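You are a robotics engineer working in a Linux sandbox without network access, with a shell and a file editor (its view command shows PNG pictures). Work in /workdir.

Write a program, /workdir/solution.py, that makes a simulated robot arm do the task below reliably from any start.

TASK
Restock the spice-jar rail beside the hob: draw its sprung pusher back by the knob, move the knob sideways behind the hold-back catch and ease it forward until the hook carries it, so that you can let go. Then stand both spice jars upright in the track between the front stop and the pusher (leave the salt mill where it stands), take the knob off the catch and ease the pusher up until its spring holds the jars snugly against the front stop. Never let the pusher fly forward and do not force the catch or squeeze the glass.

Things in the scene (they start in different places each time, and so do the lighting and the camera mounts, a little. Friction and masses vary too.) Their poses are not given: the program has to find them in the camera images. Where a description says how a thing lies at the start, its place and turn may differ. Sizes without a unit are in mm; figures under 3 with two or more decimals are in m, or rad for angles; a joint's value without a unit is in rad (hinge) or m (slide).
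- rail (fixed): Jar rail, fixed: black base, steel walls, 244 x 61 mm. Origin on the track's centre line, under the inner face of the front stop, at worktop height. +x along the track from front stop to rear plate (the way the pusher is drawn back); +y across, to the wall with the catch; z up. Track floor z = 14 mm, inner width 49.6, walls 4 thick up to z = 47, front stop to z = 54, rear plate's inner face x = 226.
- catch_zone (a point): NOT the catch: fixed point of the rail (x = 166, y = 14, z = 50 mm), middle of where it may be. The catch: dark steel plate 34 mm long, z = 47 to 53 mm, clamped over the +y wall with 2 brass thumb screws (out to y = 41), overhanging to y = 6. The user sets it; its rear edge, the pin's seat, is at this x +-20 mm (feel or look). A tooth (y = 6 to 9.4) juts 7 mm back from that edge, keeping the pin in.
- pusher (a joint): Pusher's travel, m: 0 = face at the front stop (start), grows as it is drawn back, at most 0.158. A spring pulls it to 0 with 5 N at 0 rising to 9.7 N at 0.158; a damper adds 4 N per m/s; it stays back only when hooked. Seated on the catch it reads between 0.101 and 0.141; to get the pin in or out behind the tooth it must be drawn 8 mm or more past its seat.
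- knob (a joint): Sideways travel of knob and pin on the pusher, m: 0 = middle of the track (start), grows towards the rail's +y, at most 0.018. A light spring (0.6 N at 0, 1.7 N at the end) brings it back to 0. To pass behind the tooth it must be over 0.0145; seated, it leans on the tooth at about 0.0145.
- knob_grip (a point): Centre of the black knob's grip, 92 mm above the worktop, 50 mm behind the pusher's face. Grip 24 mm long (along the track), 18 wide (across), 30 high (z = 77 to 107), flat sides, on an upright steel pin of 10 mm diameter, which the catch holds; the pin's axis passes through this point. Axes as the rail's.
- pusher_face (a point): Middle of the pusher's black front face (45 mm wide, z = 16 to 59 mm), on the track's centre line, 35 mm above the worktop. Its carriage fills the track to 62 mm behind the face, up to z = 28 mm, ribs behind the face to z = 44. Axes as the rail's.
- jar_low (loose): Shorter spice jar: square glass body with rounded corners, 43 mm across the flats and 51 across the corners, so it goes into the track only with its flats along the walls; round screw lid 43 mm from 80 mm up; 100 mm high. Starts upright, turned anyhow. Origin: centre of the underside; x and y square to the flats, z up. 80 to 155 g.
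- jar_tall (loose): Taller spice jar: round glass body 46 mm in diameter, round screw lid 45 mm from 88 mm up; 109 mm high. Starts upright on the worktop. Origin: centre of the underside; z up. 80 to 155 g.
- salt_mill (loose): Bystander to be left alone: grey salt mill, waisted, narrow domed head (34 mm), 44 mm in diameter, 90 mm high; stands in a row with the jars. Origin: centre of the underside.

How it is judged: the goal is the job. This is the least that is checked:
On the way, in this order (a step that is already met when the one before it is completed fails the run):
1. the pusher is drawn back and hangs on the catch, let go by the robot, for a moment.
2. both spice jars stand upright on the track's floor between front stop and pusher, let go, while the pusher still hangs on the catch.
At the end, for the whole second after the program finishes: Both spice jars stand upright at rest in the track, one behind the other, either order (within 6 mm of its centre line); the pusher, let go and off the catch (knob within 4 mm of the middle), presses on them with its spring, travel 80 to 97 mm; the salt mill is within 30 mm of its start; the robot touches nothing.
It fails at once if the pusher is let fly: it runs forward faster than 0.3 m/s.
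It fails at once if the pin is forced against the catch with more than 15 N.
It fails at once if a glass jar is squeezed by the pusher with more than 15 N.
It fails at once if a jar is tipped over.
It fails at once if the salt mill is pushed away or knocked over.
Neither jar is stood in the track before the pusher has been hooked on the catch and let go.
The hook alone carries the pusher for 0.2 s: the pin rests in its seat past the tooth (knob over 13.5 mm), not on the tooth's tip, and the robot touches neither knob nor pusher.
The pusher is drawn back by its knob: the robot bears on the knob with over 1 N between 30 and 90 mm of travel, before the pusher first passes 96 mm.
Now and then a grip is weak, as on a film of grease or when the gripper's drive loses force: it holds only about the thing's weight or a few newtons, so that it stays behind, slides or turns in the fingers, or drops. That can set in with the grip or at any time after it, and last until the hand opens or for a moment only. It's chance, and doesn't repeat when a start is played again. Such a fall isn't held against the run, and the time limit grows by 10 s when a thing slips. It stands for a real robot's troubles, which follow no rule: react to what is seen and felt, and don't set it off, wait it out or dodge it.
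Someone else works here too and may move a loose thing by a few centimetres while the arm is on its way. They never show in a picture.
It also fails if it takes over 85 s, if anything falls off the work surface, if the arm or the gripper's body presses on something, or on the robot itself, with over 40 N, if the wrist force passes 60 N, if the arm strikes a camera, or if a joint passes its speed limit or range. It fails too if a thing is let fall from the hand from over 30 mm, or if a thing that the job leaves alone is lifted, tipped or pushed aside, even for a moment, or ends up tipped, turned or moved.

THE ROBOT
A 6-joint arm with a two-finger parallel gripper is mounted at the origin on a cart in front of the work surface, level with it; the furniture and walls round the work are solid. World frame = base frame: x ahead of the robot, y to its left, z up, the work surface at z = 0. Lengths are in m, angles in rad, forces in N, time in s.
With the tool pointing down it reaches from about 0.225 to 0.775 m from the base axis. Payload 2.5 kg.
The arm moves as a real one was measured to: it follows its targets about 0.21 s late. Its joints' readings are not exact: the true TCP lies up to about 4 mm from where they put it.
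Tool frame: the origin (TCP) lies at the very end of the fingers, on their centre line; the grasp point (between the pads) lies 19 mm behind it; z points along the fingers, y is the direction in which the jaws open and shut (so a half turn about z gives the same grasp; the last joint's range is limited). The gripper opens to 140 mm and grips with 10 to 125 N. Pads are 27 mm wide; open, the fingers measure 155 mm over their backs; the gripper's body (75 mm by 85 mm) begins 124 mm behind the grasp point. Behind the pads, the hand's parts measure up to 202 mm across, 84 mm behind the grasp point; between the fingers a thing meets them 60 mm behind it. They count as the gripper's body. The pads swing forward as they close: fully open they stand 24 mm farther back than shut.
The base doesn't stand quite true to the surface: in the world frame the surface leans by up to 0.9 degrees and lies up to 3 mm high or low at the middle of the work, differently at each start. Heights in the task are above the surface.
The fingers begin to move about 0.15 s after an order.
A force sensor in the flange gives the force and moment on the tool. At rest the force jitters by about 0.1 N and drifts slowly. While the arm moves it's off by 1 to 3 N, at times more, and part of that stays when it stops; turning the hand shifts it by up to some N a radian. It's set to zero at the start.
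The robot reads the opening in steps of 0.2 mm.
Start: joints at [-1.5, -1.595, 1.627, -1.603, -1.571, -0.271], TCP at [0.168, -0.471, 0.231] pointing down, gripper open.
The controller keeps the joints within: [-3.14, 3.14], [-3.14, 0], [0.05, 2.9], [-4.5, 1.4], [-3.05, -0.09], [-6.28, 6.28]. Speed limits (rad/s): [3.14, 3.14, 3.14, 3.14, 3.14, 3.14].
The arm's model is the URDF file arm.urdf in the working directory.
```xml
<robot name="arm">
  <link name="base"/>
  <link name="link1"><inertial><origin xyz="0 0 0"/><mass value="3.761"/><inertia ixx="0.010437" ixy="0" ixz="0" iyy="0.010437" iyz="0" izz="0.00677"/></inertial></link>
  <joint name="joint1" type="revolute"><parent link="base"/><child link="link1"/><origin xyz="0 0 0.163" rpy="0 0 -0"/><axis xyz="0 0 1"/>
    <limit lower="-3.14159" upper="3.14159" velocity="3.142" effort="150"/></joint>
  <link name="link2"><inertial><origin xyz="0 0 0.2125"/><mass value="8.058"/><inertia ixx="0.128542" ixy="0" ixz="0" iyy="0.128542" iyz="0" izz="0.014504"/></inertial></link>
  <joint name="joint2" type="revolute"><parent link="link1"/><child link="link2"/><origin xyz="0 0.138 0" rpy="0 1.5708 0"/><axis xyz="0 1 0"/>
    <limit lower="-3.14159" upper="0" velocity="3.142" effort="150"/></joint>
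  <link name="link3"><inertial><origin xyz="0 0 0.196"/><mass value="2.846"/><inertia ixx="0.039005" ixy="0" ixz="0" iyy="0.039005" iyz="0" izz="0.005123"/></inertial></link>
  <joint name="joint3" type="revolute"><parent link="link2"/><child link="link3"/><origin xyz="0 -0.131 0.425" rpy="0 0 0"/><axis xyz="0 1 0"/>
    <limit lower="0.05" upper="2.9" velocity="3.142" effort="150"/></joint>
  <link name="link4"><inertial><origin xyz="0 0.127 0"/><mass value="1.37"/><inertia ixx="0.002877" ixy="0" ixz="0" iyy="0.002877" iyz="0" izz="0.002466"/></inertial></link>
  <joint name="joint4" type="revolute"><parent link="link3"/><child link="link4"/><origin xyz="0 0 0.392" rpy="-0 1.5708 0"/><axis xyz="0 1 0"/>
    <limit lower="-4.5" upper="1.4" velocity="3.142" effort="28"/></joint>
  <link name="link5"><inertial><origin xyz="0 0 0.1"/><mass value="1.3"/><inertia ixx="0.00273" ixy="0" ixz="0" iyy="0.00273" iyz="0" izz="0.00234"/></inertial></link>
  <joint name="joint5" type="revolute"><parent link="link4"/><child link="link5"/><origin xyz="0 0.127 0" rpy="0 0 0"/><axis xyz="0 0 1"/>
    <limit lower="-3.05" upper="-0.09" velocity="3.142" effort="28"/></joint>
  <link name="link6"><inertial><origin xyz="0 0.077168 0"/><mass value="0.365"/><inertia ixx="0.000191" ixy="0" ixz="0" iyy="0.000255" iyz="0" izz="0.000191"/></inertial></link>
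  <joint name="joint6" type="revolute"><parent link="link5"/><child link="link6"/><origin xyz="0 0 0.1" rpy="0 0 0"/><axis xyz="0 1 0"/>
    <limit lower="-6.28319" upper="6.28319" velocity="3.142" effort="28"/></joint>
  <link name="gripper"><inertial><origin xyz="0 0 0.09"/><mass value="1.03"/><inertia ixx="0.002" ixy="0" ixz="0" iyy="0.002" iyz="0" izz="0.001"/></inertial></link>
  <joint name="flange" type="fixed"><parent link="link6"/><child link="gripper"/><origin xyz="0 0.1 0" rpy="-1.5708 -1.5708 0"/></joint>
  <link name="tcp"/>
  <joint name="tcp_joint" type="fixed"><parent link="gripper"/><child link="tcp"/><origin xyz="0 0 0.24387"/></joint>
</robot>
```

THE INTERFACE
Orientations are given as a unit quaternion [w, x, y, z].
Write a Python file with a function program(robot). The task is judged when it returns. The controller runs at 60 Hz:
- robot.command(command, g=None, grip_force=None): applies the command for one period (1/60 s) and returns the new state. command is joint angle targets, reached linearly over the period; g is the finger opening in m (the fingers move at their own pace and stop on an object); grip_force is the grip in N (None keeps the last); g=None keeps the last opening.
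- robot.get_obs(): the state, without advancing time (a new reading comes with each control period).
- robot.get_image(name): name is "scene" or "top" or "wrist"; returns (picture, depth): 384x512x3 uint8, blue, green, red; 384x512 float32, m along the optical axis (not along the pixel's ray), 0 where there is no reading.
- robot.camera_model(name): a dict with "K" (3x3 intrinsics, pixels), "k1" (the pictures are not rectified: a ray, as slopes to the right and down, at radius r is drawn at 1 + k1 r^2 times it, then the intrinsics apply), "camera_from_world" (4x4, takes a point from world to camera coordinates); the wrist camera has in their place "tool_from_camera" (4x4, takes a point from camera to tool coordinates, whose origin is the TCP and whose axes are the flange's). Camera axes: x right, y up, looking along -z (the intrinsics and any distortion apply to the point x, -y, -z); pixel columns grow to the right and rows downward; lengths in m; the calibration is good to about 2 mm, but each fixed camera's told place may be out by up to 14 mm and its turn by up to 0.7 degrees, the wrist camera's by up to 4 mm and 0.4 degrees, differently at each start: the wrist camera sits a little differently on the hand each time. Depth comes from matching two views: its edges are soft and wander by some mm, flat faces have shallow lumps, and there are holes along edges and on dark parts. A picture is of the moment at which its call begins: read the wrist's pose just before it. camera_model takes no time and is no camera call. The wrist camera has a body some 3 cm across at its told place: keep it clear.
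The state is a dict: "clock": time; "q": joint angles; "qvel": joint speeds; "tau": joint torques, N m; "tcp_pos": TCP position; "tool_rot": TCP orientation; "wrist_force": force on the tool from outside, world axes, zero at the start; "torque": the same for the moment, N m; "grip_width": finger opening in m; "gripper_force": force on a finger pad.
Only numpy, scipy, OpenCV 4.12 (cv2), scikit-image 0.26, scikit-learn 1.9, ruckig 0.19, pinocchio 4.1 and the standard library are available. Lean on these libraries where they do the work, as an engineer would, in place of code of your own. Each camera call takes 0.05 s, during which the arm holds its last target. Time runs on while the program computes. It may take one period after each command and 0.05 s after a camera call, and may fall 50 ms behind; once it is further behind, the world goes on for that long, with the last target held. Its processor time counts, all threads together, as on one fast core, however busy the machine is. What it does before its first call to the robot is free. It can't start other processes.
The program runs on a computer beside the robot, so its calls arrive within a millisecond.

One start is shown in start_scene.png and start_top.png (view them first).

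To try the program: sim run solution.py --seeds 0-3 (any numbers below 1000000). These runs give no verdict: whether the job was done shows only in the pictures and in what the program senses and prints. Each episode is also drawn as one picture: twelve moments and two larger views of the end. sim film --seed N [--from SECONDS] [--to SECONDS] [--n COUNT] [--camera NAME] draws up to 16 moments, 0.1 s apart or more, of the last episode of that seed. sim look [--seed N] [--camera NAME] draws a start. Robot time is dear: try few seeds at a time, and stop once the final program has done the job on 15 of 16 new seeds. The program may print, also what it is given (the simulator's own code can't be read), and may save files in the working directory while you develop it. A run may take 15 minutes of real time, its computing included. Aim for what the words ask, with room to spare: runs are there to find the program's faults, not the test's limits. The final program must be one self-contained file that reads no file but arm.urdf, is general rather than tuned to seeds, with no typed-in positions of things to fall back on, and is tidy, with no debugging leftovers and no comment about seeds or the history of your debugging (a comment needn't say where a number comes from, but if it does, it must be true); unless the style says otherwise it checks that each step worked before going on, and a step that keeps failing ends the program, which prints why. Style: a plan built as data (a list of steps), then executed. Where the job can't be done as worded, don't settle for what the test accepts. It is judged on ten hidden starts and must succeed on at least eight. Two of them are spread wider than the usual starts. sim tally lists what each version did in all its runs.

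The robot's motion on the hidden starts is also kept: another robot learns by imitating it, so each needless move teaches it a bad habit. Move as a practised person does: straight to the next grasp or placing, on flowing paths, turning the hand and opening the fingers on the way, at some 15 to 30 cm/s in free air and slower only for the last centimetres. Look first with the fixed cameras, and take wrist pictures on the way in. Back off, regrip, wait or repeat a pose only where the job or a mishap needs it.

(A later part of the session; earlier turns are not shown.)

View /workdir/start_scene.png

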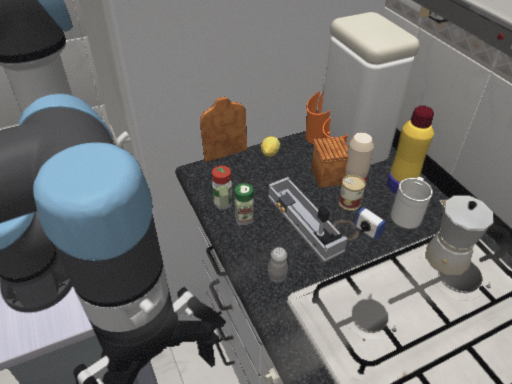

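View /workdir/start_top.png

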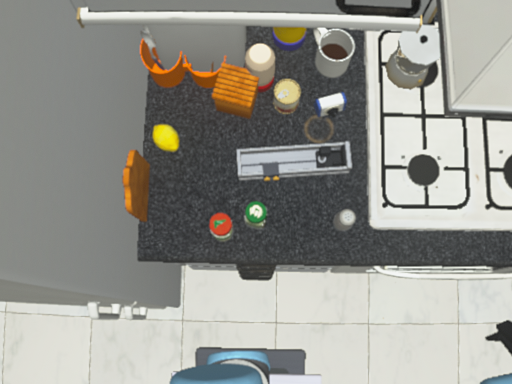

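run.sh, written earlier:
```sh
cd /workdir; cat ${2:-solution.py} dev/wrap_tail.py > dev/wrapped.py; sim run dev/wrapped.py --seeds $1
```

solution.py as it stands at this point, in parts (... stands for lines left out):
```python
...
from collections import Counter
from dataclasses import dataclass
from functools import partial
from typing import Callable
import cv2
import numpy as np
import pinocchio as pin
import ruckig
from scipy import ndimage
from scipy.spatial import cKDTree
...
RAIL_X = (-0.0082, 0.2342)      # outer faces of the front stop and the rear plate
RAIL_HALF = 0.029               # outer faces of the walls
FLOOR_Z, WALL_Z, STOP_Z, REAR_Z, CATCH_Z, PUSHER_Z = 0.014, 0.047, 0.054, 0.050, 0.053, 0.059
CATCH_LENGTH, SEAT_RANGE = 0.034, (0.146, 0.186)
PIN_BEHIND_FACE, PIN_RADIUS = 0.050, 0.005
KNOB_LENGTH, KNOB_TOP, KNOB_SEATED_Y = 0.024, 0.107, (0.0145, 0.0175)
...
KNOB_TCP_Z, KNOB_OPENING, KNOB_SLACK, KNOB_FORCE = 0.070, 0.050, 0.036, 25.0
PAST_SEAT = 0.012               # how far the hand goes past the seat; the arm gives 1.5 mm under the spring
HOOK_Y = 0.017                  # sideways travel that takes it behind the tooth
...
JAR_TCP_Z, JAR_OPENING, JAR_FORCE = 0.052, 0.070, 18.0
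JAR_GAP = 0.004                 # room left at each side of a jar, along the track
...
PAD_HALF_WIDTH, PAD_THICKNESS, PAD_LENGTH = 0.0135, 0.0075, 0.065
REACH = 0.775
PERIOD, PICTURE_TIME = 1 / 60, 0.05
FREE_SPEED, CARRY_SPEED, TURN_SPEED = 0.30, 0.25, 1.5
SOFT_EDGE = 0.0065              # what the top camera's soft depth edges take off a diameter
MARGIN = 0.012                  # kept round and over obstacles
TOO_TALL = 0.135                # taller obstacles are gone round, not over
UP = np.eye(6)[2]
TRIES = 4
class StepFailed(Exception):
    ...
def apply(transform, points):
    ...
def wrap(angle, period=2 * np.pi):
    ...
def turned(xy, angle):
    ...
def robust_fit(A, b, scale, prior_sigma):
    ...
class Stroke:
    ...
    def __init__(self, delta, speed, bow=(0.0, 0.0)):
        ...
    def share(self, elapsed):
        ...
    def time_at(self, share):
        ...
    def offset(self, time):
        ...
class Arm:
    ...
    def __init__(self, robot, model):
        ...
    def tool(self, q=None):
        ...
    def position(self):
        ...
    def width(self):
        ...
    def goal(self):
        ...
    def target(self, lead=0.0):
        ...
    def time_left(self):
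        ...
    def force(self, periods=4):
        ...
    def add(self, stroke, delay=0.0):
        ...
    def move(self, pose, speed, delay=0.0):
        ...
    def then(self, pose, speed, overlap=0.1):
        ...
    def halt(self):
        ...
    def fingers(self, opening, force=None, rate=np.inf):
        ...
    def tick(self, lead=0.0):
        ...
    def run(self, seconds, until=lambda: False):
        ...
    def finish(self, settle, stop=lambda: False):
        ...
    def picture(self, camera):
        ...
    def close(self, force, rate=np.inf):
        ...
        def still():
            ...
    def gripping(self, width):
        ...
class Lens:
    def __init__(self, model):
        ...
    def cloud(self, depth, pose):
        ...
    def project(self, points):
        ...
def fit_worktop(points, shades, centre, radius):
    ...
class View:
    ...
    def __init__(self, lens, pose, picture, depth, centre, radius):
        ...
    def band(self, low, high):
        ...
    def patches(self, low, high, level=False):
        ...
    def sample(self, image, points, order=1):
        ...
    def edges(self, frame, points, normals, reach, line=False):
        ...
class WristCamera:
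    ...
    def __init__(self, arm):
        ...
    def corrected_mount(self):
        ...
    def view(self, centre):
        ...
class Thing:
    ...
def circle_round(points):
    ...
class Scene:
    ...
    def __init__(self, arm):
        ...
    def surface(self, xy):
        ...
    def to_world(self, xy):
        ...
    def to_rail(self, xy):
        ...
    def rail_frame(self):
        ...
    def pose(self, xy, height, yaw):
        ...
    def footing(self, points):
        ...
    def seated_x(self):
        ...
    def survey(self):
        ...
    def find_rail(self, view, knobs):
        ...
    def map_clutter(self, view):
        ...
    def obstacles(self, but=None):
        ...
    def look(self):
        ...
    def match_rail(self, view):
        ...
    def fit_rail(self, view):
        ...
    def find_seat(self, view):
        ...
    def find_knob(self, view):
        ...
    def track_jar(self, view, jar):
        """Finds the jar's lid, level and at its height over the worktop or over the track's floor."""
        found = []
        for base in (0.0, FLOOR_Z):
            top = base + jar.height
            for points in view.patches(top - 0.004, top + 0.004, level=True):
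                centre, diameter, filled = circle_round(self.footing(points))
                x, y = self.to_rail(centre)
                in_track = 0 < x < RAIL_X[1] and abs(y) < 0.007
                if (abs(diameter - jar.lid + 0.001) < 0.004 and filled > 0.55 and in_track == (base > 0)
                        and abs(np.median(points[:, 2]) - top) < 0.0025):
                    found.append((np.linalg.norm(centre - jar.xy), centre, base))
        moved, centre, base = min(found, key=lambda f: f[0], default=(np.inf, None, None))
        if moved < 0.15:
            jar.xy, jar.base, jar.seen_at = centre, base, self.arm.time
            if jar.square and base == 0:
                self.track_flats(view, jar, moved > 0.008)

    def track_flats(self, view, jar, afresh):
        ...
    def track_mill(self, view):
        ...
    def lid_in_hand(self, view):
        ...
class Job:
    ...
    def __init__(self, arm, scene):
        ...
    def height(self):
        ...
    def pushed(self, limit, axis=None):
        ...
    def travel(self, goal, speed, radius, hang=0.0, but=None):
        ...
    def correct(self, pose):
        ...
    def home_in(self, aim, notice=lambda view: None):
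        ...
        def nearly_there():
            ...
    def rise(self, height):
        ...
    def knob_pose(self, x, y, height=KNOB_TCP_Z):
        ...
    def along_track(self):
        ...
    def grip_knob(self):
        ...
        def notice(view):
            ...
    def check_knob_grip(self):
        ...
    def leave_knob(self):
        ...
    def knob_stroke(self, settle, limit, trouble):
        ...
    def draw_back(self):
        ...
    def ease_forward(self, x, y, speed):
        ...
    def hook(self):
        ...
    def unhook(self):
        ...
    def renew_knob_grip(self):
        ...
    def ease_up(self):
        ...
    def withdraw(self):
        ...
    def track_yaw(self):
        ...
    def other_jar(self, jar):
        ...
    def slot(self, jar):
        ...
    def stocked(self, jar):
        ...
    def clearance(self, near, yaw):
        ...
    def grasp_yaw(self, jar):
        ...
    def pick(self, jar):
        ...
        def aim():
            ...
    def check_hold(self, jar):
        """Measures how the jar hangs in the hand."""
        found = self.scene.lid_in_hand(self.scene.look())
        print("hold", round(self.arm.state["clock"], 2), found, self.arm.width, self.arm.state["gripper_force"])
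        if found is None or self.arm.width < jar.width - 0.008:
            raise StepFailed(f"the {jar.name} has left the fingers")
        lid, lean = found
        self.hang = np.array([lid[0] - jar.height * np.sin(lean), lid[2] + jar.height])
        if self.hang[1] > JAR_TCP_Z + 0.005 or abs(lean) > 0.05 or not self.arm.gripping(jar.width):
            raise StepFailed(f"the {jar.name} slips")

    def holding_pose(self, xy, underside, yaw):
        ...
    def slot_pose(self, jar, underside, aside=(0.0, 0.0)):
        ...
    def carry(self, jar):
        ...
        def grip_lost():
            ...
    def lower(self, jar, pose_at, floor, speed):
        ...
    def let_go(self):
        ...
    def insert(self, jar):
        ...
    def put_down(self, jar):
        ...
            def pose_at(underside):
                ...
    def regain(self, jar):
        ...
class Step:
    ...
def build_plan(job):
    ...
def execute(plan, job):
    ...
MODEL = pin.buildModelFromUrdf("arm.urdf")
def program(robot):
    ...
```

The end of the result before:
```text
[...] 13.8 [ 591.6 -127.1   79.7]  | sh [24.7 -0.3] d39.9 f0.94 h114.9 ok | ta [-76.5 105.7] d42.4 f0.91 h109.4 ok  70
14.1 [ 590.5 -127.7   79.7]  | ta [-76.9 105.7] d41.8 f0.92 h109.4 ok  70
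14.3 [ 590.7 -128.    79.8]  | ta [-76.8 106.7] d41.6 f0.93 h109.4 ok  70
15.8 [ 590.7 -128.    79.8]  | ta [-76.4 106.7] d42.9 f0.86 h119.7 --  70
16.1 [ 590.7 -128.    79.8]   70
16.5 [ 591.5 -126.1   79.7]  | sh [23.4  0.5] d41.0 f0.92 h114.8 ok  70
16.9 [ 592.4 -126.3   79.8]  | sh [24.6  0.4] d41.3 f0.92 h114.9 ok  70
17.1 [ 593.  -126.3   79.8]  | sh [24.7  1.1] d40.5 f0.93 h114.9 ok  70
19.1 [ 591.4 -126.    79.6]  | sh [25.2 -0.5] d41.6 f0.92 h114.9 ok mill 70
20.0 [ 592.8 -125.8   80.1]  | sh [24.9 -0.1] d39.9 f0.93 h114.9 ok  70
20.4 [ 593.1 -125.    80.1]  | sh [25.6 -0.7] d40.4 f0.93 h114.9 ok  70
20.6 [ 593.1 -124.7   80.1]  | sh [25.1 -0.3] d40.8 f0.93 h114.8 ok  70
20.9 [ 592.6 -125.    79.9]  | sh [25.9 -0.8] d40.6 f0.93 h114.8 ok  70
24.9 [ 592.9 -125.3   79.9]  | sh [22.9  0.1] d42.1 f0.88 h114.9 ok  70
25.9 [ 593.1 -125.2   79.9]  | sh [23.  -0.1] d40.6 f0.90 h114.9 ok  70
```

```bash
cd /workdir; python3 - <<'E'
s=open('solution.py').read()
def rep(a,b):
    global s
    assert s.count(a)==1,a
    s=s.replace(a,b)
rep('''                if (abs(diameter - jar.lid + 0.001) < 0.004 and filled > 0.55 and in_track == (base > 0)
                        and abs(np.median(points[:, 2]) - top) < 0.0025):''','''                in_hand = self.held is not None and np.linalg.norm(centre - self.arm.position[:2]) < 0.025
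                if (-0.0065 < diameter - jar.lid < 0.002 and filled > 0.55 and in_track == (base > 0)
                        and abs(np.median(points[:, 2]) - top) < 0.0025 and not in_hand):''')
rep('''print("hold", round(self.arm.state["clock"], 2), found, self.arm.width, self.arm.state["gripper_force"])''','''print("hold", round(self.arm.state["clock"], 2), found and np.r_[found], self.arm.width, round(self.arm.state["gripper_force"],1))''')
open('solution.py','w').write(s)
E
bash dev/run.sh 6-13 > dev/out.txt; grep -E "^seed|peaks|trying|Stopped|restocked|log|Error|insert|hook [0-9]|ease [0-9]" dev/out.txt
```

```text
seed 6: ran (30.74 s, 0.07 s of it while the program computed)
  peaks (forces smoothed over 0.04 s; joint_speed as a share of its limit): {'wrist_N': 10.94, 'joint_speed': 0.44}
    hook 9.868100574919705 [0.1903 0.0165] 0.1910485836762732 [0.1862 0.186  0.1858]
    insert -0.00028628890654179735
    carry the short jar: the short jar slips; trying again
    insert 0.00013695903278960163
    ease 10.079667083225376 [ 0.1393 -0.0002] 0.139
    The rail is restocked.
    log 64640
seed 7: ran (27.37 s, 0.07 s of it while the program computed)
  peaks (forces smoothed over 0.04 s; joint_speed as a share of its limit): {'wrist_N': 14.36, 'joint_speed': 0.45}
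    hook 9.351323277305072 [0.1632 0.0165] 0.16414360058428337 [0.1592 0.1589 0.1591]
    insert 0.0002724718694048691
    insert 0.0007128406626712557
    ease 9.008485037310042 [ 0.1392 -0.0003] 0.139
    The rail is restocked.
    log 05686
seed 8: ran (27.79 s, 0.06 s of it while the program computed)
  peaks (forces smoothed over 0.04 s; joint_speed as a share of its limit): {'wrist_N': 14.92, 'joint_speed': 0.44}; upsets: ['jar_low was moved 16 mm at 3.9 s']
    hook 9.583558073763747 [0.1858 0.0158] 0.18642450091095503 [0.1815 0.1814 0.1813]
    insert 8.749470636653343e-05
    insert 0.0004761278764407722
    ease 9.561496990391122 [ 0.1394 -0.0006] 0.139
    The rail is restocked.
    log 11733
seed 9: ran (27.43 s)
  peaks (forces smoothed over 0.04 s; joint_speed as a share of its limit): {'wrist_N': 14.58, 'joint_speed': 0.5}; upsets: ['jar_low was moved 22 mm at 2.1 s']
    hook 9.31248534882314 [0.1796 0.0162] 0.18041114905004393 [0.1754 0.1754 0.1755]
    insert 0.0025342020235570775
    insert -0.00024414176361097807
    ease 9.59211266551918 [ 0.1397 -0.0006] 0.139
    The rail is restocked.
    log 57332
seed 10: ran (27.38 s, 0.07 s of it while the program computed)
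  peaks (forces smoothed over 0.04 s; joint_speed as a share of its limit): {'wrist_N': 10.4, 'joint_speed': 0.45}
    hook 9.213571584892348 [0.1712 0.0162] 0.17206625375659745 [0.167  0.1671 0.1672]
    insert -0.00029099203567454525
    insert -0.0010525087691746846
    ease 9.815998222699521 [ 0.1398 -0.0002] 0.139
    The rail is restocked.
    log 29974
seed 11: ran (26.73 s)
  peaks (forces smoothed over 0.04 s; joint_speed as a share of its limit): {'wrist_N': 13.47, 'joint_speed': 0.46}
    hook 9.360852227997889 [0.1569 0.0158] 0.15780295042431824 [0.1528 0.1528 0.1522]
    insert 0.00045675570815288495
    insert -3.697701352334444e-05
    ease 9.370117050075589 [ 0.138  -0.0004] 0.139
    The rail is restocked.
    log 26476
seed 12: ran (26.92 s)
  peaks (forces smoothed over 0.04 s; joint_speed as a share of its limit): {'wrist_N': 13.13, 'joint_speed': 0.45}
    hook 9.175871111637342 [0.1651 0.0151] 0.16572443597586634 [0.1608 0.1607 0.1605]
    insert 0.0004932539074155289
    insert 6.550222343781539e-06
    ease 9.36507560183807 [ 0.1397 -0.0004] 0.139
    The rail is restocked.
    log 83886
seed 13: ran (26.28 s)
  peaks (forces smoothed over 0.04 s; joint_speed as a share of its limit): {'wrist_N': 18.92, 'joint_speed': 0.45}; upsets: ['jar_low was moved 32 mm at 1.4 s']
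    hook 8.300746359828091 [0.1539 0.0162] 0.15510339120930575 [0.1501 0.1499 0.1501]
    insert -6.818670538111596e-06
    insert 0.0006951950392179631
    ease 8.192519854421889 [ 0.1387 -0.0003] 0.139
    The rail is restocked.
    log 31300
seed 6 drawn, picture: /workdir/pics/film_22_6.png
seed 7 drawn, picture: /workdir/pics/film_22_7.png
seed 8 drawn, picture: /workdir/pics/film_22_8.png
seed 9 drawn, picture: /workdir/pics/film_22_9.png
seed 10 drawn, picture: /workdir/pics/film_22_10.png
seed 11 drawn, picture: /workdir/pics/film_22_11.png
seed 12 drawn, picture: /workdir/pics/film_22_12.png
seed 13 drawn, picture: /workdir/pics/film_22_13.png
```

```bash
cd /workdir; sed -n '/^seed 6: ran/,/^seed 7: ran/p' dev/out.txt; sed -n '/^seed 9: ran/,/^seed 10: ran/p' dev/out.txt | sed -n 5,18p; python3 dev/plot.py 64640 13 23 dev/a.png;  python3 dev/plot.py 57332 9 16 dev/b.png; sim tally
```

View /workdir/dev/a.png

View /workdir/dev/b.png

```text
seed 6: ran (30.74 s, 0.07 s of it while the program computed)
  peaks (forces smoothed over 0.04 s; joint_speed as a share of its limit): {'wrist_N': 10.94, 'joint_speed': 0.44}
  printed:
    0.08 grip the knob
    3.57 draw the pusher back
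    5.32 hook it on the catch
    hook 9.868100574919705 [0.1903 0.0165] 0.1910485836762732 [0.1862 0.186  0.1858]
    7.07 pick the tall jar
    pick tall jar 0.044376 [ 0.5359 -0.178 ] None -1.6642583918698177
    9.95 carry the tall jar
    hold 10.33 [-0.0001  0.     -0.0561  0.0089] 0.044376 17.9
    hold 10.7 [-0.      0.     -0.0561  0.0085] 0.044376 17.9
    hold 11.07 [-0.0001  0.     -0.056   0.0072] 0.044376 17.9
    hold 11.22 [-0.      0.     -0.0561  0.0068] 0.044376 17.9
    11.22 stand the tall jar in the track
    insert -0.00028628890654179735
    stands [ 0.0261 -0.0001] 0.014 True
    13.23 pick the short jar
    pick short jar 0.042312 [0.513  0.1096] 0.24434609527920614 -1.3613568165555767
    16.12 carry the short jar
    hold 16.5 [-0.0005  0.     -0.0374  0.0073] 0.042140000000000004 17.8
    carry the short jar: the short jar slips; trying again
    16.9 pick the short jar
    pick short jar 0.042312 [0.5127 0.1098] 0.20943951023931956 -1.3613568165555767
    18.33 carry the short jar
    hold 18.72 [-0.0002  0.     -0.0479  0.0061] 0.042312 17.9
    hold 19.1 [-0.0002  0.     -0.0479  0.0027] 0.042312 17.9
    hold 19.48 [ 0.0002  0.     -0.0479  0.0012] 0.042312 17.9
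    hold 19.87 [-0.0001  0.     -0.0456  0.0001] 0.042312 18.1
    hold 20.1 [-0.      0.     -0.0456  0.0019] 0.042312 18.2
    20.1 stand the short jar in the track
    insert 0.00013695903278960163
    stands [ 0.0746 -0.0001] 0.014 True
    22.1 grip the knob again
    24.85 take it off the catch
    26.28 ease the pusher up to the jars
    ease 10.079667083225376 [ 0.1393 -0.0002] 0.139
    28.37 withdraw
    end short jar [ 0.0681 -0.0004] 0.014 True
    end tall jar [ 0.0248 -0.0006] 0.014 True
    The rail is restocked.
    log 64640
seed 7: ran (27.37 s, 0.07 s of it while the program computed)
    3.72 draw the pusher back
    5.37 hook it on the catch
    hook 9.31248534882314 [0.1796 0.0162] 0.18041114905004393 [0.1754 0.1754 0.1755]
    7.12 pick the short jar
    pick short jar 0.042312 [ 0.5468 -0.0772] 1.4311699866353502 -0.13962634015954656
    9.55 carry the short jar
    hold 9.93 [-0.0001  0.     -0.0481  0.0043] 0.042312 18.1
    hold 10.3 [-0.0001  0.     -0.0481  0.0075] 0.042312 18.1
    hold 10.67 [-0.0002  0.     -0.048   0.0024] 0.042312 18.1
    hold 11.03 [-0.      0.     -0.048   0.0013] 0.042312 18.1
    hold 11.4 [ 0.     0.    -0.048  0.005] 0.042312 18.1
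    11.4 stand the short jar in the track
    insert 0.0025342020235570775
    stands [ 0.0245 -0.0003] 0.014 True
version 1, dev/grab.py: 6 runs, on seeds 0-5; peak wrist force 0 N, highest fall 0 mm, largest shift of a thing to be left alone 0 mm
version 2, dev/ex1.py: 2 runs, on seeds 0-1; peak wrist force 2 N, highest fall 0 mm, largest shift of a thing to be left alone 0 mm
version 3, dev/wrapped.py: 2 runs, on seeds 0-1; peak wrist force 14 N, highest fall 0 mm, largest shift of a thing to be left alone 0 mm
version 4, dev/wrapped.py: 4 runs, on seeds 2-5; peak wrist force 16 N, highest fall 0 mm, largest shift of a thing to be left alone 0 mm
version 5, dev/wrapped.py: 8 runs, on seeds 6-13; peak wrist force 19 N, highest fall 4 mm, largest shift of a thing to be left alone 0 mm
The program as it stands hasn't run.
```

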